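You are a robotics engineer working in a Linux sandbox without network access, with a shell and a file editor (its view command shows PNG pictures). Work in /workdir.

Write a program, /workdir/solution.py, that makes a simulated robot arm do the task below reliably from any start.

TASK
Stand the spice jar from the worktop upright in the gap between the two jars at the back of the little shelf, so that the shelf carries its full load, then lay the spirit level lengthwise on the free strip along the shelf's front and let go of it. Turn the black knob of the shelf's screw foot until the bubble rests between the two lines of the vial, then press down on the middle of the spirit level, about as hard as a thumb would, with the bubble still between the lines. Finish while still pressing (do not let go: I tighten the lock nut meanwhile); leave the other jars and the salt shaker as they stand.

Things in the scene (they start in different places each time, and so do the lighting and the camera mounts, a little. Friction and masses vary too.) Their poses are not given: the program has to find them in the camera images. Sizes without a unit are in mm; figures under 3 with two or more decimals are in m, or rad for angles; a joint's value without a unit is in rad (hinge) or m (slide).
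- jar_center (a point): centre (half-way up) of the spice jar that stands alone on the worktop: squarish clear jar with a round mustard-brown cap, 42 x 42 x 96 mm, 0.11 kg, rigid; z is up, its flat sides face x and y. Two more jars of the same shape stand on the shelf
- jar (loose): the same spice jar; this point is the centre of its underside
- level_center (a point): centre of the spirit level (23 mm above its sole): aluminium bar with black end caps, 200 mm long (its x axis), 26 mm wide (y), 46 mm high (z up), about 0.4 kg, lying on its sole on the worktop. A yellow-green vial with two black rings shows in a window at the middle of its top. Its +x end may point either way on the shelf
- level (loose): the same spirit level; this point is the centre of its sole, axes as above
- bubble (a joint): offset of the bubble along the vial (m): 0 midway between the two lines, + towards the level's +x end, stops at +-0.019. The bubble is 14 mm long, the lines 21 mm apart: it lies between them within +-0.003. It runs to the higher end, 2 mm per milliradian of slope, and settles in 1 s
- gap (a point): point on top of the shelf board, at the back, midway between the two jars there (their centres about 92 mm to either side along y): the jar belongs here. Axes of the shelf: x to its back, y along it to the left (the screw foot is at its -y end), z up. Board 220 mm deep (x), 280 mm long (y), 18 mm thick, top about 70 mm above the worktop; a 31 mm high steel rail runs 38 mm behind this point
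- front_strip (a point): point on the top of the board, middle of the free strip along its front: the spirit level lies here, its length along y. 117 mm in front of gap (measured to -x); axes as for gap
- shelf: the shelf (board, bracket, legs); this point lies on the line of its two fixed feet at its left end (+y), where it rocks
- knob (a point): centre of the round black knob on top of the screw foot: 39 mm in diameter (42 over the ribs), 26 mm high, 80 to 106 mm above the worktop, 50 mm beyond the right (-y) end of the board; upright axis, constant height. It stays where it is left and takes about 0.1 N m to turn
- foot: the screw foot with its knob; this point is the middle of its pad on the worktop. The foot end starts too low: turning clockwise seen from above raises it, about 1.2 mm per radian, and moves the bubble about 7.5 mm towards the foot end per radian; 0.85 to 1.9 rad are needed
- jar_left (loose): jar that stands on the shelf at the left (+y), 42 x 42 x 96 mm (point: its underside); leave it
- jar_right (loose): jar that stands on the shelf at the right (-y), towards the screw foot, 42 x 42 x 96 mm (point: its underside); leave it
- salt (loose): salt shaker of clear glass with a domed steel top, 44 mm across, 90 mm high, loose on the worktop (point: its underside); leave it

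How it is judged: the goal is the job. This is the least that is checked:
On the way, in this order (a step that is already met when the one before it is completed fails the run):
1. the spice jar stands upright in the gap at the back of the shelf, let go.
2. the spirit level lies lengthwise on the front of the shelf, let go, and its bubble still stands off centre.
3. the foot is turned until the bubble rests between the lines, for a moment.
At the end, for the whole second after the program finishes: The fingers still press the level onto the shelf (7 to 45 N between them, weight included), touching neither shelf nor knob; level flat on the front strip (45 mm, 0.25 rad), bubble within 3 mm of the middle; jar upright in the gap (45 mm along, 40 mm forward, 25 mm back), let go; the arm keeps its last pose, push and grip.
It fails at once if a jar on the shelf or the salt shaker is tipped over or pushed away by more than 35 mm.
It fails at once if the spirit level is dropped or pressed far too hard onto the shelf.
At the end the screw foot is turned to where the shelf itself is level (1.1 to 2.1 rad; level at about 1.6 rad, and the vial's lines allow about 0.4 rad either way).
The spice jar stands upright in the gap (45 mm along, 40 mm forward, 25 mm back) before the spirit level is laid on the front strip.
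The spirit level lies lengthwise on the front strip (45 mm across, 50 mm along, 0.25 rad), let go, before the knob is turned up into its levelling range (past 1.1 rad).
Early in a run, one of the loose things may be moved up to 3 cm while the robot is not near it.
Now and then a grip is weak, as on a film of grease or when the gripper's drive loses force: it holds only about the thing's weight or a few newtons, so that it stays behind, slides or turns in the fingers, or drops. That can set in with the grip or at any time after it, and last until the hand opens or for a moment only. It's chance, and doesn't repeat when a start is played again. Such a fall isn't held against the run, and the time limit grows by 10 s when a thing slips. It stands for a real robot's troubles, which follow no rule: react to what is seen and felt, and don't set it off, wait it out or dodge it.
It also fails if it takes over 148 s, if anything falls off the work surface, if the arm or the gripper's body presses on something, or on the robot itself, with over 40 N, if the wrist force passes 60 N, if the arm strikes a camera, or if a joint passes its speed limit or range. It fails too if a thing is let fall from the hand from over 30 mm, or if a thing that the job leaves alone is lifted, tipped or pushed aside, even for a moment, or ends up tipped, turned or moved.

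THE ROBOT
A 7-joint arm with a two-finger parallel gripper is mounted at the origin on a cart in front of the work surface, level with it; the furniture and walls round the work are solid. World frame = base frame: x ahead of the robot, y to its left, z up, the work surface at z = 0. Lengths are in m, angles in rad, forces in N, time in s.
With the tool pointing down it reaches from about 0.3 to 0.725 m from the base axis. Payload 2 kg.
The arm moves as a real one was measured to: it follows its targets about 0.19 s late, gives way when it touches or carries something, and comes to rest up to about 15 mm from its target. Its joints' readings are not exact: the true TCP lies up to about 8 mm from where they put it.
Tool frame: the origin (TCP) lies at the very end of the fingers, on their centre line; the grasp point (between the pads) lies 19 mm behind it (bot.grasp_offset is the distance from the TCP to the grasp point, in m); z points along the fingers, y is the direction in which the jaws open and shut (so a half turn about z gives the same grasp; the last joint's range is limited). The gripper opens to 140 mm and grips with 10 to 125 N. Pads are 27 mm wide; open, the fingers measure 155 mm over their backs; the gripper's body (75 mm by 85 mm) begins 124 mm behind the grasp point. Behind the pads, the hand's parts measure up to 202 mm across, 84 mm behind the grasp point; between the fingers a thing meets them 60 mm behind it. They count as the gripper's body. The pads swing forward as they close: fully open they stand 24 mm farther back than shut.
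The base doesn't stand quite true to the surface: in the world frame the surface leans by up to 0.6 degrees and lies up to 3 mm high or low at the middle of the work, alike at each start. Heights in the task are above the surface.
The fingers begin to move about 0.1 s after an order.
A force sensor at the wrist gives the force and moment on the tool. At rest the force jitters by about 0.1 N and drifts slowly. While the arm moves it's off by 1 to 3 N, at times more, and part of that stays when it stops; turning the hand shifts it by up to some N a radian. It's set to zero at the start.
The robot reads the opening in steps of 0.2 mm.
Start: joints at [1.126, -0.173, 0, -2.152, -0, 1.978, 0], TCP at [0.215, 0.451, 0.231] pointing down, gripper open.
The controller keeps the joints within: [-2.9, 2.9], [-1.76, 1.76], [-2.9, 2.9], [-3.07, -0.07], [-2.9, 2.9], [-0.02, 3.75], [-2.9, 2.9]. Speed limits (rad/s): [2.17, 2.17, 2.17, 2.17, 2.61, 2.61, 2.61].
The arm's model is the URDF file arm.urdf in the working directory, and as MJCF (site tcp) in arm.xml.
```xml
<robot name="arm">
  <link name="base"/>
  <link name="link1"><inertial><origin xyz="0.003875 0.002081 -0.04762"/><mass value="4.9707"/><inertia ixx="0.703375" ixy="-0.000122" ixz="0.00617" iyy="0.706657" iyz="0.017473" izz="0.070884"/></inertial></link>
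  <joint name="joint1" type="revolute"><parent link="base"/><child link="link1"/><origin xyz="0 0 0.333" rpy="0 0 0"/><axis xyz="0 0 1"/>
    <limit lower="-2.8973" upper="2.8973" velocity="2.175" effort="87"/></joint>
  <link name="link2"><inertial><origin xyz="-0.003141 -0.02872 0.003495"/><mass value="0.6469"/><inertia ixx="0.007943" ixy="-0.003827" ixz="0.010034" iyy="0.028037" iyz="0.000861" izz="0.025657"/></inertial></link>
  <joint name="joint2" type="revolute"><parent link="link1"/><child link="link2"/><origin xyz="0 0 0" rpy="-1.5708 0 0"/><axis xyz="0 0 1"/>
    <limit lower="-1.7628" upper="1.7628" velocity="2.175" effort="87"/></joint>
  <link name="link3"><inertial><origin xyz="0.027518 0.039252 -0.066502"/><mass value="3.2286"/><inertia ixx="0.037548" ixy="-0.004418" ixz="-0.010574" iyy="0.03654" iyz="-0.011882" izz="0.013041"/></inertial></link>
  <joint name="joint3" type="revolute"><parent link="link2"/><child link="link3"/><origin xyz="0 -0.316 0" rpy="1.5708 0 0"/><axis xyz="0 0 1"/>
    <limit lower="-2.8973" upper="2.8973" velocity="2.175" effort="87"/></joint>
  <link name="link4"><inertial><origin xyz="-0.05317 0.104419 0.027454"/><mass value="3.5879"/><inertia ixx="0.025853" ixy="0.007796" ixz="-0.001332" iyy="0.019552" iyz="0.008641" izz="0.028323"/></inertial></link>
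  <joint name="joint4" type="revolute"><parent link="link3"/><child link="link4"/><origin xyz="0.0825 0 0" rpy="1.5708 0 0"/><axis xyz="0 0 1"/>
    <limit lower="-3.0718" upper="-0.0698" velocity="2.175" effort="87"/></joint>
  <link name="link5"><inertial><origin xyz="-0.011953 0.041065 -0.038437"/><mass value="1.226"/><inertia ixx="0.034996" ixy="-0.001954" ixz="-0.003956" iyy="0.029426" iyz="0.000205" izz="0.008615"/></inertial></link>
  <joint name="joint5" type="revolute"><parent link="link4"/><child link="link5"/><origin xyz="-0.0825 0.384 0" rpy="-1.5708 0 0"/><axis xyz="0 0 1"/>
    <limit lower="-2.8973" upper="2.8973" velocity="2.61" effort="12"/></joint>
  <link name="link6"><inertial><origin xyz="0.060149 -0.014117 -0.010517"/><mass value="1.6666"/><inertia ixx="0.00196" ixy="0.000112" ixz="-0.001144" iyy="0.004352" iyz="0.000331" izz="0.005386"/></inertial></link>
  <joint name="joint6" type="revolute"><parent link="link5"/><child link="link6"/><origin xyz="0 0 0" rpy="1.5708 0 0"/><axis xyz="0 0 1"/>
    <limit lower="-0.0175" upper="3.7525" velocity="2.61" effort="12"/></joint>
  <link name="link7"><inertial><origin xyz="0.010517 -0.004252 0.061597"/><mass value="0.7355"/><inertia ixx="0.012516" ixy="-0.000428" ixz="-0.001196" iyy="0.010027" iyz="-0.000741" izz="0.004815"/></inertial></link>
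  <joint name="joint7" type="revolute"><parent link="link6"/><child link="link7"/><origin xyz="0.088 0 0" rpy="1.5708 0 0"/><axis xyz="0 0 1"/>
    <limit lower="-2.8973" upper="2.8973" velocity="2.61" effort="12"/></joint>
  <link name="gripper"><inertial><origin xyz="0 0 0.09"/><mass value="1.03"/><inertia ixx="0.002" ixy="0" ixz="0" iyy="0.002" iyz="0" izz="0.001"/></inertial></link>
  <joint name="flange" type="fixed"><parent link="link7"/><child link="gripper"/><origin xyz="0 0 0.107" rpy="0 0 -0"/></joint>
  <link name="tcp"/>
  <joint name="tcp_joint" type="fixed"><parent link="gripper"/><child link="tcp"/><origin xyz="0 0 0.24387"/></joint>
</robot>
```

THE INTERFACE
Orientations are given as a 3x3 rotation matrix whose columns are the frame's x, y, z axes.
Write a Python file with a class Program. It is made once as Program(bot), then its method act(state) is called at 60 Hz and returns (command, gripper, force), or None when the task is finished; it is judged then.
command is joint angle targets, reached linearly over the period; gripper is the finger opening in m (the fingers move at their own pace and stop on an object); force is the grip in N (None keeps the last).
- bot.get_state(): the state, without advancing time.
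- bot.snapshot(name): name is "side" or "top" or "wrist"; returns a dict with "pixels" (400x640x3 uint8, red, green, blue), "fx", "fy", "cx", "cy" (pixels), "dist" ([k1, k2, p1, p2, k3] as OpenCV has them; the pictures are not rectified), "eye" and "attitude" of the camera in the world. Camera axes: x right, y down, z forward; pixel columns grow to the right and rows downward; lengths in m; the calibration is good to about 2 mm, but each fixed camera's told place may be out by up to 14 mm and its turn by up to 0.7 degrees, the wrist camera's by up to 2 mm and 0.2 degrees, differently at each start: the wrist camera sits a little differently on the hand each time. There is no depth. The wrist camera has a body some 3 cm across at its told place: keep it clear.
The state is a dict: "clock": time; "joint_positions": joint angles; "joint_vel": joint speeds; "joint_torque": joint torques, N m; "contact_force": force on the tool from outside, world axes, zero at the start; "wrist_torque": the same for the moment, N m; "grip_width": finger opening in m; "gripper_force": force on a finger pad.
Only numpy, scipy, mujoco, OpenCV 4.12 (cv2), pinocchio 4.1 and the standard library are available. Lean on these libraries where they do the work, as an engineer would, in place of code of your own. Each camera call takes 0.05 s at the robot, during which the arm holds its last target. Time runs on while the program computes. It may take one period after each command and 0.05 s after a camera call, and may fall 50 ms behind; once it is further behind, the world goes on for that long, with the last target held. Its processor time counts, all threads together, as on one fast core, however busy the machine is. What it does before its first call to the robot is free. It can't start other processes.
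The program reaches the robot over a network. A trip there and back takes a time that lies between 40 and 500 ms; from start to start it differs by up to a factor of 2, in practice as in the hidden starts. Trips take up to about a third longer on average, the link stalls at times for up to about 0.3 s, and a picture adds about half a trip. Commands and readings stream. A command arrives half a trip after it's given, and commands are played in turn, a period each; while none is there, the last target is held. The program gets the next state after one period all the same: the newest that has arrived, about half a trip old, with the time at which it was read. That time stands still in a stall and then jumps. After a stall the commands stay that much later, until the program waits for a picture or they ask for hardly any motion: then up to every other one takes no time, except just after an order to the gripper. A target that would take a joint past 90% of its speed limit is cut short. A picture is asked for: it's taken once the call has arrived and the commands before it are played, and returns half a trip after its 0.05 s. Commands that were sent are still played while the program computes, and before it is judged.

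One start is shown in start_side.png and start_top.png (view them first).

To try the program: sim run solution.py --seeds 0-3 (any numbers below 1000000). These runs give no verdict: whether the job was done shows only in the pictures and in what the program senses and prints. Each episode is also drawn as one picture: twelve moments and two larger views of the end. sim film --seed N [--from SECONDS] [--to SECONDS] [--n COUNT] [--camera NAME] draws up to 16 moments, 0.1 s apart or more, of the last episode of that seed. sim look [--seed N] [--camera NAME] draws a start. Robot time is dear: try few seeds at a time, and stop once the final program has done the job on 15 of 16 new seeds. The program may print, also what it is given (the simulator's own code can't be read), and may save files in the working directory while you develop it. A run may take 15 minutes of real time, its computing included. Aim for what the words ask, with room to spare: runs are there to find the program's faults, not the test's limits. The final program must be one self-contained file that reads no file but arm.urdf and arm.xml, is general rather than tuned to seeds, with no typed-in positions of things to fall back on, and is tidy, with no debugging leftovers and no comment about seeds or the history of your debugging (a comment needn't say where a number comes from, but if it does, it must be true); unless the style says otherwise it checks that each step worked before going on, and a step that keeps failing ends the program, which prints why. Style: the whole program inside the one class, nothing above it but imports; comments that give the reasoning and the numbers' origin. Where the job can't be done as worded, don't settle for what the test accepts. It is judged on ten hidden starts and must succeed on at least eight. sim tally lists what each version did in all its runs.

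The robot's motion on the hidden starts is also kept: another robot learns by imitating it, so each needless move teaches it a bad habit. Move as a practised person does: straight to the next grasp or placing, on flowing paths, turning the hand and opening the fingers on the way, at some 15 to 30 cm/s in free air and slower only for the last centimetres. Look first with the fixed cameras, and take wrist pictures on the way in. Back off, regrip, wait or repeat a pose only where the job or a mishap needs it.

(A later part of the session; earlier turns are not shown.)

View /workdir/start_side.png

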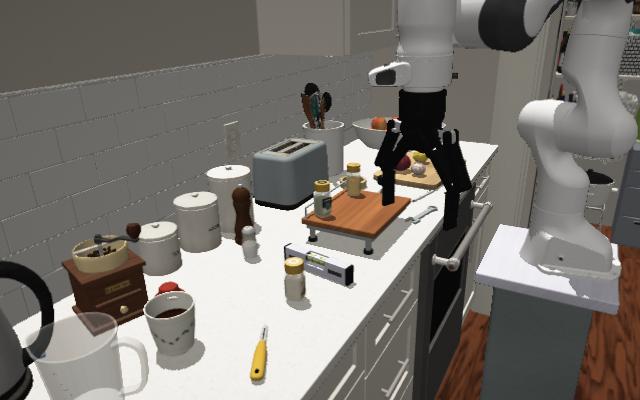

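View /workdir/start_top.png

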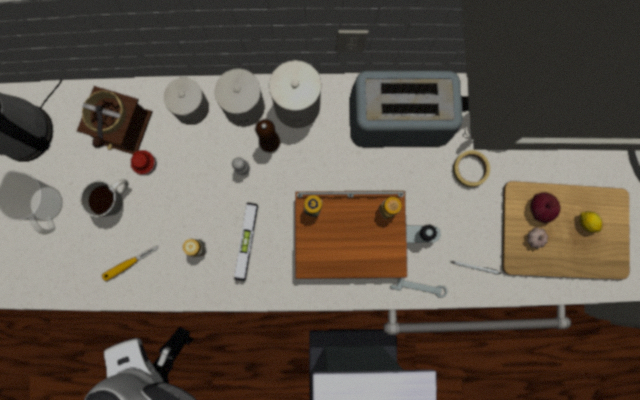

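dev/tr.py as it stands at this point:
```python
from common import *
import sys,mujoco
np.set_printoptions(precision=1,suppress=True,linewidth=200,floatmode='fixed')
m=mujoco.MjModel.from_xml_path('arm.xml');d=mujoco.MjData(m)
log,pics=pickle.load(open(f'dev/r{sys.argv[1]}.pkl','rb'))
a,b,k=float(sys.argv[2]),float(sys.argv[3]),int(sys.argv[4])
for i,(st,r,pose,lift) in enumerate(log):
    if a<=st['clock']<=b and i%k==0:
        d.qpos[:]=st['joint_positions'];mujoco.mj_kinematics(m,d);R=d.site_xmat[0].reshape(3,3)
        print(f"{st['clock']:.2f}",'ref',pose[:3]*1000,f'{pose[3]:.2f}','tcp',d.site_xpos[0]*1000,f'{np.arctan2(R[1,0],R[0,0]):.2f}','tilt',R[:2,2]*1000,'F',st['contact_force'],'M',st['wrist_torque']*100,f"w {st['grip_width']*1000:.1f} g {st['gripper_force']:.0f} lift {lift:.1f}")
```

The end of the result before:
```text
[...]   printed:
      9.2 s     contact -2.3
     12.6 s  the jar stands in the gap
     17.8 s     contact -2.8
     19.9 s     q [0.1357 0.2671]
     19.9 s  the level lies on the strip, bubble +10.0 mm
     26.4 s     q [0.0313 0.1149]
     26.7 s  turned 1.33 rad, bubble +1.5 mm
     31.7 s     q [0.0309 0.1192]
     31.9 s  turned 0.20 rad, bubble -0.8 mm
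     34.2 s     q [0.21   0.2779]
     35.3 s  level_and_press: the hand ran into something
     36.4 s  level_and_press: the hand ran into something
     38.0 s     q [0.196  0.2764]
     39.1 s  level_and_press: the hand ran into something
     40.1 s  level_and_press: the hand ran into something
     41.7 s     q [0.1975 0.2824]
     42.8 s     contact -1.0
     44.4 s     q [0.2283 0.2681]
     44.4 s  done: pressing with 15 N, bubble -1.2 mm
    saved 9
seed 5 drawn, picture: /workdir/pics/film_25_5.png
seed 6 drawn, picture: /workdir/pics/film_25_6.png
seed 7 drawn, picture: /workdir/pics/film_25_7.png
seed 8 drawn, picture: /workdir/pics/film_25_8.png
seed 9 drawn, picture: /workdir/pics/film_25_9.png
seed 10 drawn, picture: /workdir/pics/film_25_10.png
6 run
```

```bash
cd /workdir; python3 dev/tr.py 5 27.8 29.0 2; echo; python3 dev/tr.py 8 14.5 19.2 6; echo; python3 dev/tr.py 10 15.5 23 12; echo;  python3 dev/tr.py 8 3 9.6 12
```

```text
27.82 ref [476.7  75.5 134.9] -0.13 tcp [477.0  73.4 138.6] -0.13 tilt [-1.2 -0.6] F [ 0.8 -0.3 -0.2] M [ 2.7  4.8 -2.6] w 36.1 g 0 lift -0.0
27.86 ref [476.6  75.8 132.2] -0.13 tcp [477.0  73.4 138.6] -0.13 tilt [-1.2 -0.6] F [ 0.9 -0.5 -0.1] M [ 2.9  5.6 -2.6] w 36.1 g 0 lift -0.0
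27.88 ref [476.5  76.1 129.2] -0.13 tcp [477.0  73.4 138.6] -0.13 tilt [-1.2 -0.6] F [ 0.7 -0.5 -0.2] M [ 2.1  5.1 -2.2] w 36.1 g 0 lift -0.0
27.93 ref [476.5  76.4 126.4] -0.13 tcp [477.0  73.4 138.6] -0.13 tilt [-1.2 -0.6] F [ 1.0 -0.3 -0.1] M [ 2.9  4.4 -2.3] w 36.1 g 0 lift -0.0
27.96 ref [476.4  76.6 124.3] -0.13 tcp [477.0  73.4 138.6] -0.13 tilt [-1.2 -0.6] F [ 0.8 -0.4 -0.1] M [ 2.5  4.3 -2.8] w 36.1 g 0 lift -0.0
27.99 ref [476.4  76.6 123.0] -0.13 tcp [477.0  73.4 138.6] -0.13 tilt [-1.2 -0.6] F [ 0.9 -0.5 -0.2] M [ 3.2  4.5 -2.7] w 36.1 g 0 lift -0.0
28.02 ref [476.4  76.7 122.2] -0.13 tcp [477.0  73.4 138.6] -0.13 tilt [-1.2 -0.6] F [ 0.9 -0.5 -0.1] M [ 2.6  4.3 -2.4] w 36.1 g 0 lift -0.0
28.06 ref [476.4  76.7 121.5] -0.13 tcp [477.0  73.4 138.6] -0.13 tilt [-1.2 -0.6] F [ 0.7 -0.3 -0.0] M [ 2.8  5.6 -2.6] w 36.1 g 0 lift -0.0
28.09 ref [476.4  76.7 120.9] -0.13 tcp [477.0  73.4 138.6] -0.13 tilt [-1.2 -0.6] F [ 1.1 -0.4  0.2] M [ 2.6  2.4 -2.5] w 36.1 g 0 lift -0.0
28.12 ref [476.4  76.7 120.2] -0.13 tcp [476.9  73.5 138.3] -0.13 tilt [-1.0 -0.6] F [ 0.9 -0.6  0.8] M [-0.6  3.2 -2.5] w 36.1 g 0 lift -0.0
28.16 ref [476.4  76.7 119.5] -0.13 tcp [476.7  73.6 137.5] -0.13 tilt [-0.6 -0.5] F [ 0.8 -0.5  1.2] M [ 1.5  3.4 -2.6] w 36.1 g 0 lift -0.0
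28.18 ref [476.4  76.7 118.9] -0.13 tcp [476.6  73.8 136.3] -0.13 tilt [-0.3 -0.5] F [ 0.7 -0.4  1.7] M [ 0.6  5.1 -2.1] w 36.1 g 0 lift -0.0
28.23 ref [476.4  76.7 118.2] -0.13 tcp [476.4  74.4 133.2] -0.13 tilt [ 0.3 -0.4] F [1.0 0.0 1.4] M [ 2.5  4.9 -2.6] w 36.1 g 0 lift -0.0
28.26 ref [476.4  76.7 117.5] -0.13 tcp [476.3  74.8 130.0] -0.13 tilt [ 0.5 -0.3] F [ 0.7  0.2 -0.1] M [ 3.9  6.3 -1.7] w 36.1 g 0 lift -0.0
28.29 ref [476.4  76.7 116.9] -0.13 tcp [476.1  75.3 126.8] -0.13 tilt [ 0.3 -0.3] F [ 0.9 -0.1 -0.9] M [ 5.2  7.5 -2.6] w 36.1 g 0 lift -0.0
28.32 ref [476.4  76.7 116.2] -0.13 tcp [475.9  75.6 124.0] -0.13 tilt [-0.1 -0.4] F [ 1.0 -0.1 -1.1] M [ 4.9  7.8 -2.3] w 36.1 g 0 lift -0.0
28.36 ref [476.4  76.7 115.5] -0.13 tcp [475.8  75.8 122.1] -0.13 tilt [-0.8 -0.5] F [ 0.9 -0.0 -1.3] M [ 6.7  8.3 -2.5] w 36.1 g 0 lift -0.0
28.39 ref [476.4  76.7 114.9] -0.13 tcp [475.8  75.9 121.0] -0.13 tilt [-1.4 -0.6] F [ 0.9 -0.0 -0.9] M [ 5.4  7.9 -2.2] w 36.1 g 0 lift -0.0
28.43 ref [476.4  76.7 114.2] -0.13 tcp [475.9  76.0 120.4] -0.13 tilt [-1.6 -0.6] F [ 1.1 -0.5 -0.2] M [ 3.7  5.2 -2.2] w 36.1 g 0 lift -0.0
28.46 ref [476.4  76.7 113.5] -0.13 tcp [476.0  76.0 120.0] -0.13 tilt [-1.5 -0.6] F [ 0.9 -0.4 -0.0] M [ 3.6  5.3 -2.4] w 36.1 g 0 lift -0.0
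28.48 ref [476.4  76.7 112.9] -0.13 tcp [476.2  76.0 119.7] -0.13 tilt [-1.4 -0.6] F [ 0.7 -0.3  0.1] M [ 4.4  4.5 -1.6] w 36.1 g 0 lift -0.0
28.52 ref [476.4  76.7 112.2] -0.13 tcp [476.3  76.0 119.2] -0.13 tilt [-1.2 -0.5] F [ 0.7 -0.3  0.1] M [ 3.8  5.2 -2.8] w 36.1 g 0 lift -0.0
28.56 ref [476.4  76.7 111.5] -0.13 tcp [476.4  76.0 118.7] -0.13 tilt [-1.1 -0.5] F [ 0.7 -0.2  0.2] M [ 5.3  4.8 -2.5] w 36.1 g 0 lift -0.0
28.59 ref [476.4  76.7 110.9] -0.13 tcp [476.5  76.1 118.1] -0.13 tilt [-1.0 -0.5] F [ 0.8 -0.3  0.0] M [ 4.0  5.1 -2.3] w 36.1 g 0 lift -0.0
28.62 ref [476.4  76.7 110.2] -0.13 tcp [476.5  76.1 117.6] -0.13 tilt [-0.9 -0.5] F [ 0.6 -0.4  0.0] M [ 4.5  4.8 -2.7] w 36.1 g 0 lift -0.0
28.66 ref [476.4  76.7 109.5] -0.13 tcp [476.5  76.1 116.9] -0.13 tilt [-0.8 -0.4] F [ 0.8 -0.4 -0.2] M [ 3.9  5.8 -2.2] w 36.1 g 0 lift -0.0
28.69 ref [476.4  76.7 108.9] -0.13 tcp [476.5  76.1 116.3] -0.13 tilt [-0.9 -0.4] F [ 0.4 -0.3 -0.1] M [ 4.6  6.2 -2.2] w 36.1 g 0 lift -0.0
28.73 ref [476.4  76.7 108.2] -0.13 tcp [476.6  76.1 115.7] -0.13 tilt [-0.7 -0.4] F [-2.2 -1.6 13.0] M [-61.4 104.6  -3.5] w 36.1 g 8 lift -0.0
28.76 ref [476.4  76.7 107.6] -0.13 tcp [476.8  76.1 115.8] -0.13 tilt [-0.3 -0.3] F [-0.0 -0.4  1.3] M [ 2.9 19.8 -4.3] w 36.1 g 0 lift -0.0
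28.79 ref [476.4  76.7 107.1] -0.13 tcp [476.8  76.1 115.7] -0.13 tilt [-0.1 -0.3] F [-0.4 -0.9  4.5] M [-23.4  49.1  -4.6] w 36.1 g 2 lift -0.0
28.82 ref [476.4  76.7 106.7] -0.13 tcp [476.8  76.1 115.7] -0.13 tilt [-0.1 -0.3] F [-0.3 -0.8  4.8] M [-25.6  48.6  -3.6] w 36.1 g 3 lift -0.0
28.86 ref [476.4  76.7 106.4] -0.13 tcp [476.8  76.1 115.7] -0.13 tilt [-0.1 -0.3] F [-0.4 -0.9  4.2] M [-21.2  47.6  -4.2] w 36.1 g 2 lift -0.0
28.89 ref [476.4  76.7 106.2] -0.13 tcp [476.8  76.1 115.7] -0.13 tilt [-0.1 -0.3] F [-0.6 -0.9  4.3] M [-21.7  50.3  -4.5] w 36.1 g 2 lift -0.0
28.93 ref [476.4  76.7 106.1] -0.13 tcp [476.8  76.1 115.7] -0.13 tilt [-0.0 -0.3] F [-0.8 -1.1  4.9] M [-23.1  56.6  -4.5] w 36.1 g 2 lift -0.0
28.96 ref [476.4  76.7 106.0] -0.13 tcp [476.9  76.1 115.7] -0.13 tilt [ 0.1 -0.3] F [-0.9 -1.0  5.7] M [-30.0  65.0  -4.8] w 36.1 g 3 lift -0.0
28.99 ref [476.4  76.7 106.0] -0.13 tcp [476.9  76.1 115.7] -0.13 tilt [ 0.1 -0.3] F [-1.1 -1.1  6.2] M [-32.2  71.7  -5.1] w 36.1 g 3 lift -0.0

14.55 ref [464.1 319.0  15.0] 0.11 tcp [463.4 317.7  23.5] 0.11 tilt [-1.0 -0.3] F [ 0.7 -0.9 -1.0] M [0.3 7.8 3.4] w 63.9 g 0 lift -0.0
14.66 ref [464.1 319.0  15.0] 0.11 tcp [463.4 317.7  15.7] 0.11 tilt [-1.3 -0.5] F [ 0.5 -1.2 -1.2] M [0.7 7.0 3.5] w 63.9 g 0 lift -0.0
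14.76 ref [464.1 319.0  15.0] 0.11 tcp [463.7 317.9  15.0] 0.11 tilt [-0.8 -0.1] F [ 0.6 -0.9  0.5] M [0.9 7.4 4.0] w 63.9 g 0 lift -0.0
14.86 ref [464.1 319.0  15.0] 0.11 tcp [463.8 318.0  15.0] 0.11 tilt [-0.4  0.1] F [ 0.6 -0.8  0.0] M [2.3 6.6 3.4] w 52.1 g 0 lift -0.0
14.96 ref [464.1 319.0  15.0] 0.11 tcp [464.0 318.5  15.1] 0.11 tilt [0.4 1.3] F [-0.5  2.5  0.7] M [114.6  42.5  -0.1] w 27.2 g 1 lift -0.0
15.06 ref [464.1 319.0  16.5] 0.11 tcp [464.5 318.7  15.5] 0.11 tilt [1.9 2.0] F [-0.4 -0.9  3.0] M [-8.0 40.7  1.8] w 24.1 g 59 lift 1.2
15.16 ref [464.1 319.0  24.7] 0.11 tcp [464.5 318.7  15.5] 0.11 tilt [1.9 2.0] F [-0.3 -0.5  3.1] M [ 2.2 46.1  1.9] w 24.1 g 59 lift 3.7
15.26 ref [464.1 319.0  41.1] 0.11 tcp [464.5 318.7  15.5] 0.11 tilt [1.9 2.0] F [-0.4 -0.7  2.9] M [ 3.7 46.9  2.0] w 24.1 g 59 lift 3.9
15.36 ref [464.1 319.0  63.1] 0.11 tcp [464.5 318.7  15.5] 0.11 tilt [1.9 2.0] F [-0.4 -0.5  2.8] M [ 4.9 47.0  2.0] w 24.1 g 59 lift 3.9
15.46 ref [464.1 319.0  86.0] 0.11 tcp [464.5 318.7  15.5] 0.11 tilt [1.9 2.0] F [-0.6 -0.6  2.9] M [ 3.4 46.5  1.2] w 24.1 g 59 lift 3.9
15.56 ref [464.1 318.5 104.6] 0.11 tcp [464.6 318.7  15.7] 0.11 tilt [2.2 2.2] F [ 0.6 -0.3 -3.4] M [15.3  7.4  0.2] w 24.1 g 59 lift 3.9
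15.66 ref [464.2 315.4 115.5] 0.13 tcp [463.5 317.9  19.3] 0.11 tilt [-0.5  0.4] F [ 0.5 -0.6 -6.6] M [-3.1  9.1  2.8] w 24.1 g 59 lift 3.9
15.77 ref [464.3 308.0 118.7] 0.17 tcp [462.9 317.5  35.3] 0.11 tilt [-3.2 -1.5] F [ 0.4 -2.0 -6.3] M [-4.2  7.6  3.1] w 24.1 g 59 lift 3.9
15.87 ref [464.5 295.4 118.8] 0.23 tcp [464.3 318.5  59.4] 0.11 tilt [-2.1 -0.9] F [ 0.8 -1.6 -5.1] M [0.2 2.4 3.4] w 24.1 g 59 lift 3.9
15.96 ref [464.8 277.6 118.8] 0.32 tcp [465.5 319.3  83.2] 0.11 tilt [-0.2  0.4] F [ 0.4 -0.8 -2.9] M [ 2.2 -0.2  2.6] w 24.1 g 59 lift 3.9
16.06 ref [465.3 255.0 118.8] 0.43 tcp [466.0 319.5 104.8] 0.11 tilt [1.4 1.4] F [ 0.3 -0.3 -1.7] M [8.5 2.1 2.2] w 24.1 g 59 lift 3.9
16.16 ref [465.7 228.8 118.8] 0.56 tcp [465.8 317.5 117.5] 0.12 tilt [2.1 1.8] F [-0.3 -0.1 -2.4] M [17.7  4.9  1.6] w 24.1 g 59 lift 3.9
16.26 ref [466.3 200.1 118.8] 0.71 tcp [465.7 311.3 121.0] 0.16 tilt [0.8 0.9] F [ 1.6  0.6 -2.9] M [27.6 -6.2  1.8] w 24.1 g 59 lift 3.9
16.36 ref [466.8 170.6 118.8] 0.85 tcp [464.1 298.5 119.0] 0.21 tilt [-4.4 -2.6] F [ 0.2  0.3 -4.4] M [14.3 11.7  1.7] w 24.1 g 59 lift 3.9
16.47 ref [467.3 141.8 118.8] 1.00 tcp [465.0 279.8 117.4] 0.31 tilt [-2.9 -1.7] F [ 1.0  1.0 -4.7] M [18.8  3.0  1.6] w 24.1 g 59 lift 3.9
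16.56 ref [467.8 115.3 118.8] 1.13 tcp [465.9 259.4 117.2] 0.41 tilt [-2.2 -1.2] F [ 1.3  0.4 -3.8] M [15.7  2.7  1.1] w 24.1 g 59 lift 3.9
16.66 ref [468.2  92.3 118.8] 1.25 tcp [466.9 233.5 117.7] 0.54 tilt [-1.6 -0.7] F [ 1.1 -0.8 -4.1] M [9.9 1.6 1.7] w 24.1 g 59 lift 3.9
16.76 ref [468.6  74.1 118.7] 1.34 tcp [467.8 205.0 118.2] 0.68 tilt [-1.2 -0.3] F [ 0.6 -0.2 -4.9] M [3.8 1.2 1.3] w 24.1 g 59 lift 3.9
16.86 ref [468.8  61.0 115.1] 1.40 tcp [468.5 175.4 118.4] 0.83 tilt [-1.0  0.1] F [ 0.7  1.0 -3.2] M [-2.4  1.2  1.0] w 24.1 g 59 lift 3.9
16.96 ref [468.9  53.1 105.7] 1.44 tcp [469.0 146.5 118.5] 0.97 tilt [-1.2  0.3] F [ 0.1 -0.7 -3.1] M [-7.2  0.6  1.5] w 24.1 g 59 lift 3.9
17.05 ref [469.0  49.6  98.5] 1.46 tcp [469.3 121.7 118.4] 1.10 tilt [-1.5  0.4] F [-0.8 -1.8 -4.2] M [-11.2  -0.3   2.1] w 24.1 g 59 lift 3.9
17.05 ref [469.0  49.0  96.5] 1.46 tcp [469.3 121.7 118.4] 1.10 tilt [-1.5  0.4] F [-0.8 -1.8 -4.2] M [-11.2  -0.3   2.1] w 24.1 g 59 lift 3.9
17.26 ref [469.0  49.0  94.5] 1.46 tcp [469.4  77.1 118.2] 1.32 tilt [-2.4  0.5] F [-0.7 -0.3 -3.7] M [-14.7   0.9   2.1] w 24.1 g 59 lift 3.2
17.36 ref [469.0  49.0  92.5] 1.46 tcp [469.4  63.2 116.4] 1.39 tilt [-2.0  0.7] F [-0.8 -0.6 -2.5] M [-14.3  -9.0   1.7] w 24.1 g 59 lift 2.5
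17.46 ref [469.0  49.0  90.5] 1.46 tcp [467.9  55.0 110.1] 1.43 tilt [-3.1  0.5] F [-0.3 -1.4 -4.8] M [-22.9  -3.2   1.1] w 24.1 g 59 lift 1.9
17.56 ref [469.0  49.0  88.5] 1.46 tcp [465.6  52.7 103.8] 1.45 tilt [-7.6  0.0] F [-0.4 -0.2 -4.0] M [-4.6 10.6  0.4] w 24.1 g 59 lift 1.5
17.66 ref [469.0  49.0  86.5] 1.46 tcp [466.5  52.5  97.3] 1.47 tilt [-6.0  0.1] F [-0.7  0.4 -5.3] M [ 2.5 -1.7  0.2] w 24.1 g 59 lift 1.2
17.76 ref [469.0  49.0  84.5] 1.46 tcp [467.8  52.0  94.9] 1.47 tilt [-3.8  0.3] F [-0.2  0.3 -4.7] M [-0.1 -2.6 -0.2] w 24.1 g 59 lift 0.9
17.86 ref [469.0  49.0  82.5] 1.46 tcp [468.5  51.0  94.8] 1.47 tilt [-2.0  0.5] F [-0.1  0.3 -3.7] M [ 4.4 -1.4 -1.1] w 24.1 g 59 lift 0.7
17.96 ref [469.0  49.0  80.5] 1.46 tcp [468.6  49.6  93.3] 1.47 tilt [-2.2  0.5] F [-0.4  0.0 -3.6] M [-0.1 -1.3 -0.8] w 24.1 g 59 lift 0.6
18.07 ref [469.0  49.0  78.5] 1.46 tcp [468.0  48.6  90.3] 1.47 tilt [-3.8  0.3] F [-0.4  0.1 -3.5] M [-1.7 -1.0 -0.6] w 24.1 g 59 lift 0.4
18.15 ref [469.0  49.0  76.5] 1.46 tcp [467.3  48.4  87.4] 1.47 tilt [-5.6  0.1] F [-0.1 -0.2 -4.2] M [-0.8 -1.3 -1.4] w 24.1 g 59 lift 0.4
18.26 ref [469.0  49.0  74.5] 1.46 tcp [466.9  48.5  84.2] 1.47 tilt [-6.9 -0.1] F [-1.6  1.8  1.5] M [  3.1  52.1 -17.5] w 24.1 g 59 lift 0.3
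18.36 ref [469.0  49.0  84.0] 1.46 tcp [466.8  48.6  84.0] 1.47 tilt [-7.2 -0.2] F [-2.4  0.8  2.8] M [-38.4  64.5 -13.0] w 24.1 g 59 lift -0.1
18.46 ref [469.0  49.0  84.0] 1.46 tcp [466.8  48.6  84.0] 1.47 tilt [-7.2 -0.2] F [-2.3  0.7  2.7] M [-36.7  64.1 -14.4] w 24.1 g 59 lift -0.0
18.56 ref [469.0  49.0  84.0] 1.46 tcp [466.8  48.6  83.9] 1.47 tilt [-7.1 -0.2] F [-2.4  1.2  4.1] M [-25.5  76.9  -9.5] w 24.1 g 59 lift -0.0
18.66 ref [469.0  49.0  84.0] 1.46 tcp [466.7  48.6  83.9] 1.47 tilt [-7.1 -0.2] F [-3.3  0.9  6.1] M [-33.2  99.8  -7.8] w 24.1 g 60 lift -0.0
18.76 ref [469.0  49.0  84.8] 1.46 tcp [466.7  48.6  83.8] 1.47 tilt [-7.0 -0.2] F [-3.8  1.0  7.9] M [-33.1 121.0  -7.6] w 24.1 g 60 lift -0.0
18.87 ref [469.0  49.0  87.6] 1.46 tcp [466.7  48.6  83.8] 1.47 tilt [-7.0 -0.2] F [-4.7  0.9  9.9] M [-34.1 144.8  -8.4] w 24.1 g 60 lift -0.0
18.96 ref [469.0  49.0  91.3] 1.46 tcp [466.8  48.6  83.9] 1.47 tilt [-6.8 -0.2] F [-4.2  0.9  6.6] M [-34.3 122.2 -10.3] w 24.1 g 60 lift -0.0
19.06 ref [469.0  49.0  93.3] 1.46 tcp [466.8  48.6  83.9] 1.47 tilt [-6.7 -0.2] F [-3.8  0.7  5.9] M [-38.5 113.3 -11.4] w 24.1 g 60 lift -0.0
19.16 ref [469.0  49.0  93.6] 1.46 tcp [467.6  48.6  83.6] 1.47 tilt [-4.4  0.1] F [-0.6  0.0  0.2] M [-0.7 -1.2 -0.6] w 46.4 g 0 lift -0.0

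15.62 ref [495.8 339.1  37.9] 0.13 tcp [496.1 338.7  15.6] 0.14 tilt [1.9 1.6] F [-0.7 -0.0  1.1] M [25.2 19.8  8.6] w 24.1 g 59 lift 3.9
15.82 ref [495.8 339.1  82.1] 0.13 tcp [496.1 338.7  15.6] 0.14 tilt [1.9 1.6] F [-0.1  0.2 -0.5] M [23.7 -4.0  6.5] w 24.9 g 36 lift 3.9
16.02 ref [495.7 336.6 113.4] 0.15 tcp [496.1 338.7  19.6] 0.14 tilt [2.4 1.8] F [-0.8  0.2 -4.6] M [28.2 13.1  4.7] w 24.7 g 32 lift 3.9
16.23 ref [495.2 325.9 119.1] 0.20 tcp [497.7 339.1  60.5] 0.14 tilt [2.9 2.0] F [-0.6 -0.5 -1.3] M [ 9.7 17.3 -1.1] w 5.3 g 0 lift 3.9
16.43 ref [495.1 323.7 119.9] 0.21 tcp [500.0 340.6 111.7] 0.14 tilt [9.8 6.7] F [-1.0  0.3  2.4] M [6.4 7.6 1.8] w 0.0 g 0 lift 3.9
16.62 ref [495.1 323.7 119.9] 0.21 tcp [499.0 334.0 127.8] 0.17 tilt [8.9 5.9] F [-0.5  0.1  0.7] M [8.8 9.5 1.7] w 0.0 g 0 lift 3.9
16.82 ref [495.1 323.7 119.9] 0.21 tcp [496.9 323.9 126.6] 0.21 tilt [3.3 2.1] F [-0.4 -1.1 -0.1] M [-5.0  8.6  2.0] w 0.0 g 0 lift 3.9
17.02 ref [495.1 323.7 119.9] 0.21 tcp [497.1 323.8 127.4] 0.21 tilt [4.3 2.7] F [-0.5 -0.8 -0.2] M [3.1 8.6 1.6] w 0.0 g 0 lift 3.1
17.23 ref [495.1 323.7 119.9] 0.21 tcp [497.1 323.8 128.2] 0.21 tilt [5.2 3.3] F [-0.5 -0.8 -0.2] M [1.6 7.3 1.1] w 0.0 g 0 lift 0.0
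17.42 ref [495.1 323.7 119.9] 0.21 tcp [497.0 323.7 128.2] 0.21 tilt [5.1 3.3] F [-0.4 -0.9 -0.2] M [2.6 8.0 1.2] w 0.0 g 0 lift 0.0
17.62 ref [495.1 323.7 132.2] 0.21 tcp [495.7 322.9 126.8] 0.21 tilt [2.5 1.6] F [-0.3 -0.6  0.3] M [4.8 5.9 1.3] w 0.0 g 0 lift 0.0
17.82 ref [495.1 323.7 170.8] 0.21 tcp [491.9 320.5 122.8] 0.21 tilt [-4.9 -3.3] F [-0.6 -0.6 -0.3] M [2.1 8.0 1.4] w 32.7 g 0 lift 0.0
18.02 ref [495.2 325.2 202.3] 0.21 tcp [491.9 320.4 123.4] 0.21 tilt [-4.2 -2.8] F [-0.6 -0.7 -1.3] M [-1.0 13.2  1.7] w 63.9 g 0 lift 0.0
18.23 ref [495.8 338.7 206.8] 0.21 tcp [494.8 322.3 147.9] 0.21 tilt [-0.3 -0.3] F [-0.6 -0.4 -0.8] M [2.8 6.6 1.4] w 63.9 g 0 lift 0.0
18.43 ref [495.8 339.1 206.8] 0.21 tcp [496.1 323.2 190.5] 0.21 tilt [1.1 0.5] F [-0.7 -1.5  1.4] M [3.8 6.3 1.6] w 63.9 g 0 lift 0.0
19.29 ref [495.9 339.0 206.8] 0.21 tcp [496.8 337.9 206.3] 0.21 tilt [ 0.2 -0.1] F [-0.5 -0.8 -0.1] M [2.6 6.9 1.4] w 139.9 g 0 lift 0.0
19.49 ref [497.3 334.5 206.7] 0.13 tcp [496.8 337.9 206.3] 0.21 tilt [ 0.2 -0.1] F [-0.4 -0.8 -0.0] M [3.5 7.0 1.8] w 139.9 g 0 lift 0.0
19.69 ref [497.5 334.1 194.3] 0.13 tcp [496.8 337.9 206.3] 0.21 tilt [ 0.2 -0.1] F [-0.5 -0.7  0.1] M [3.8 7.1 2.1] w 139.9 g 0 lift 0.0
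19.89 ref [497.5 334.1 152.1] 0.13 tcp [497.4 337.0 206.3] 0.18 tilt [ 0.3 -0.2] F [-0.7 -0.4 -0.3] M [8.0 7.5 2.8] w 111.4 g 0 lift 0.0
20.09 ref [497.5 334.1 104.0] 0.13 tcp [497.9 333.5 204.3] 0.13 tilt [-1.8 -1.6] F [-0.6 -0.6  0.7] M [4.7 6.3 1.6] w 90.1 g 0 lift 0.0
20.28 ref [497.5 334.1  81.1] 0.13 tcp [497.3 333.0 180.1] 0.13 tilt [ 0.1 -0.3] F [-0.1 -0.4  1.0] M [4.7 7.4 1.8] w 90.1 g 0 lift 0.0
21.16 ref [497.1 336.4  79.9] 0.13 tcp [497.7 333.2  80.1] 0.13 tilt [ 0.3 -0.2] F [-0.7 -0.8 -0.0] M [3.9 8.3 2.2] w 90.1 g 0 lift 0.0
21.36 ref [497.0 337.4  69.3] 0.14 tcp [497.7 333.2  80.1] 0.13 tilt [ 0.3 -0.2] F [-0.6 -0.8 -0.1] M [3.6 7.6 1.7] w 90.1 g 0 lift 0.0
21.56 ref [497.0 337.4  40.5] 0.14 tcp [497.7 333.2  80.1] 0.13 tilt [ 0.3 -0.2] F [-0.6 -0.7 -0.1] M [4.1 7.6 1.7] w 90.1 g 0 lift 0.0
21.76 ref [497.0 337.4  18.1] 0.14 tcp [497.1 335.2  78.4] 0.13 tilt [-0.5 -0.7] F [-0.9 -1.0  0.9] M [-0.6  8.5  2.4] w 85.0 g 0 lift 0.0
21.96 ref [497.0 337.4  15.0] 0.14 tcp [497.5 335.5  57.1] 0.13 tilt [ 0.2 -0.2] F [-0.9 -0.8  1.0] M [4.5 7.0 2.3] w 85.0 g 0 lift 0.0
22.15 ref [497.0 337.4  15.0] 0.14 tcp [496.9 335.1  26.9] 0.13 tilt [-0.8 -0.9] F [-0.7 -0.8 -0.7] M [3.8 8.2 1.5] w 85.0 g 0 lift 0.0
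22.36 ref [497.0 337.4  15.0] 0.14 tcp [497.0 335.2  15.3] 0.13 tilt [-0.8 -0.9] F [-0.7 -0.9 -0.4] M [ 1.6 10.7  1.5] w 85.0 g 0 lift 0.0
22.56 ref [497.0 337.4  15.0] 0.14 tcp [497.2 335.3  15.3] 0.13 tilt [-0.1 -0.4] F [-0.5 -0.5 -0.2] M [5.2 6.6 1.8] w 56.3 g 0 lift 0.0
22.76 ref [497.0 337.4  15.9] 0.14 tcp [497.8 336.7  15.9] 0.13 tilt [2.5 1.8] F [-0.8 -0.7  1.2] M [-10.6  22.7   0.7] w 24.1 g 59 lift 0.8
22.96 ref [497.0 337.4  37.9] 0.14 tcp [497.7 336.7  15.9] 0.13 tilt [2.5 1.8] F [-1.2 -0.9  2.5] M [-7.2 30.6  0.0] w 24.1 g 60 lift 3.9

3.34 ref [527.1 448.3 112.0] -0.17 tcp [521.5 444.8 113.2] -0.10 tilt [ 0.7 -2.4] F [ 0.6 -0.7 -0.0] M [2.2 7.0 4.6] w 95.0 g 0 lift 0.0
3.54 ref [536.5 449.5 104.7] -0.31 tcp [521.5 444.8 113.3] -0.10 tilt [ 0.8 -2.3] F [ 0.5 -1.0  0.0] M [2.9 6.6 4.2] w 95.0 g 0 lift 0.0
3.74 ref [537.6 449.6  78.0] -0.33 tcp [522.4 445.0 113.3] -0.11 tilt [ 1.1 -2.1] F [ 0.0 -1.1 -0.3] M [ 2.3 15.3  6.5] w 80.6 g 0 lift 0.0
3.95 ref [537.6 449.6  51.7] -0.33 tcp [532.4 445.9 112.5] -0.25 tilt [ 1.4 -2.0] F [ 1.3 -1.0  0.5] M [3.7 3.1 3.4] w 80.0 g 0 lift 0.0
4.14 ref [537.6 449.6  45.0] -0.33 tcp [537.9 446.1  96.9] -0.33 tilt [-0.8 -4.0] F [ 1.3 -1.0  0.9] M [ 6.8 -1.6  3.2] w 80.0 g 0 lift 0.0
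5.03 ref [537.6 449.6  51.1] -0.33 tcp [538.4 446.5  45.6] -0.33 tilt [ 1.2 -2.5] F [ 0.3 -1.3  0.8] M [-1.9  9.2  4.3] w 40.3 g 39 lift 0.9
5.22 ref [537.6 449.6  85.4] -0.33 tcp [538.4 446.5  45.6] -0.33 tilt [ 1.3 -2.5] F [ 0.3 -1.3  0.7] M [-0.2 10.6  4.6] w 40.3 g 39 lift 1.1
5.43 ref [537.0 447.3 128.0] -0.33 tcp [538.4 446.5  45.6] -0.33 tilt [ 1.3 -2.5] F [ 0.4 -1.2  0.3] M [2.8 7.5 4.3] w 40.3 g 39 lift 1.1
5.62 ref [532.2 428.4 145.3] -0.31 tcp [538.1 446.2  59.4] -0.33 tilt [-0.2 -3.7] F [ 0.5 -1.4 -2.3] M [0.8 8.3 4.3] w 40.3 g 39 lift 1.1
5.83 ref [521.5 387.1 145.6] -0.27 tcp [539.2 447.3 106.6] -0.33 tilt [ 1.5 -2.0] F [-0.1 -1.1 -0.3] M [4.3 3.9 5.4] w 40.3 g 39 lift 1.1
6.03 ref [507.3 331.9 145.6] -0.21 tcp [537.3 441.3 143.2] -0.32 tilt [ 2.3 -1.0] F [ 0.6 -0.6  0.9] M [21.6  1.8  4.6] w 40.3 g 39 lift 1.1
6.22 ref [492.7 268.2 145.6] -0.16 tcp [529.9 412.3 145.8] -0.29 tilt [-0.7 -3.0] F [ 0.1 -0.2 -0.3] M [17.2  2.9  4.3] w 40.3 g 39 lift 1.1
6.42 ref [480.1 190.3 145.6] -0.12 tcp [519.2 363.5 144.4] -0.25 tilt [-0.7 -2.2] F [ 0.9  0.7 -0.7] M [9.2 4.1 4.0] w 40.3 g 39 lift 1.1
6.62 ref [471.9 116.9 145.6] -0.10 tcp [505.3 305.9 146.0] -0.19 tilt [-0.3 -1.1] F [ 0.1 -1.5 -1.3] M [10.9  6.7  4.6] w 40.3 g 39 lift 1.1
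6.83 ref [468.4  69.0 145.6] -0.10 tcp [491.1 235.8 146.2] -0.14 tilt [-0.7 -0.6] F [ 1.1 -0.7  0.5] M [9.6 9.6 4.6] w 41.1 g 7 lift 1.1
7.03 ref [467.2  52.4 145.6] -0.10 tcp [480.1 155.0 146.1] -0.11 tilt [-1.5  0.4] F [-0.0 -1.5 -0.8] M [-10.8   9.2   4.0] w 39.9 g 40 lift 1.1
7.90 ref [470.1  51.5 145.6] -0.10 tcp [467.7  53.4 146.0] -0.10 tilt [-0.4  1.5] F [ 0.6 -1.0 -0.7] M [1.8 8.3 4.1] w 39.9 g 40 lift 1.1
8.10 ref [497.9  47.2 145.6] -0.10 tcp [467.7  53.4 146.0] -0.10 tilt [-0.4  1.5] F [ 0.6 -0.9 -0.8] M [1.2 8.5 4.5] w 39.9 g 40 lift 1.1
8.30 ref [544.6  40.0 145.6] -0.10 tcp [467.7  53.4 146.0] -0.10 tilt [-0.4  1.5] F [ 0.5 -0.7 -0.9] M [4.6 9.3 3.8] w 39.9 g 40 lift 1.1
8.50 ref [578.6  34.7 135.5] -0.11 tcp [478.5  50.5 146.7] -0.10 tilt [3.4 1.7] F [-1.5 -0.6 -0.9] M [ 3.1 35.1  4.1] w 39.9 g 40 lift 1.1
8.70 ref [585.1  33.7 122.8] -0.11 tcp [518.2  44.1 147.8] -0.10 tilt [5.8 0.9] F [ 0.2 -1.2  0.2] M [ 1.1 14.8  4.3] w 39.9 g 40 lift 1.1
8.91 ref [585.1  33.7 118.8] -0.11 tcp [565.0  37.0 148.1] -0.10 tilt [ 6.4 -0.3] F [ 1.5 -1.3  0.9] M [ 0.4 -8.0  3.3] w 39.9 g 40 lift 0.7
9.10 ref [585.1  33.7 114.8] -0.11 tcp [583.7  33.4 129.6] -0.11 tilt [ 2.3 -1.3] F [ 1.7 -1.1 -2.0] M [-2.7 -7.7  3.6] w 39.9 g 40 lift 0.4
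9.31 ref [585.1  33.7 110.8] -0.11 tcp [585.0  33.1 122.3] -0.11 tilt [ 0.1 -1.6] F [ 0.8 -1.1 -0.3] M [1.8 7.3 4.5] w 39.9 g 40 lift 0.3
9.50 ref [585.1  33.7 119.6] -0.11 tcp [585.6  32.9 119.6] -0.11 tilt [ 1.7 -1.5] F [-0.4 -1.2  3.7] M [ 5.8 57.5  3.4] w 39.9 g 41 lift -1.0
```

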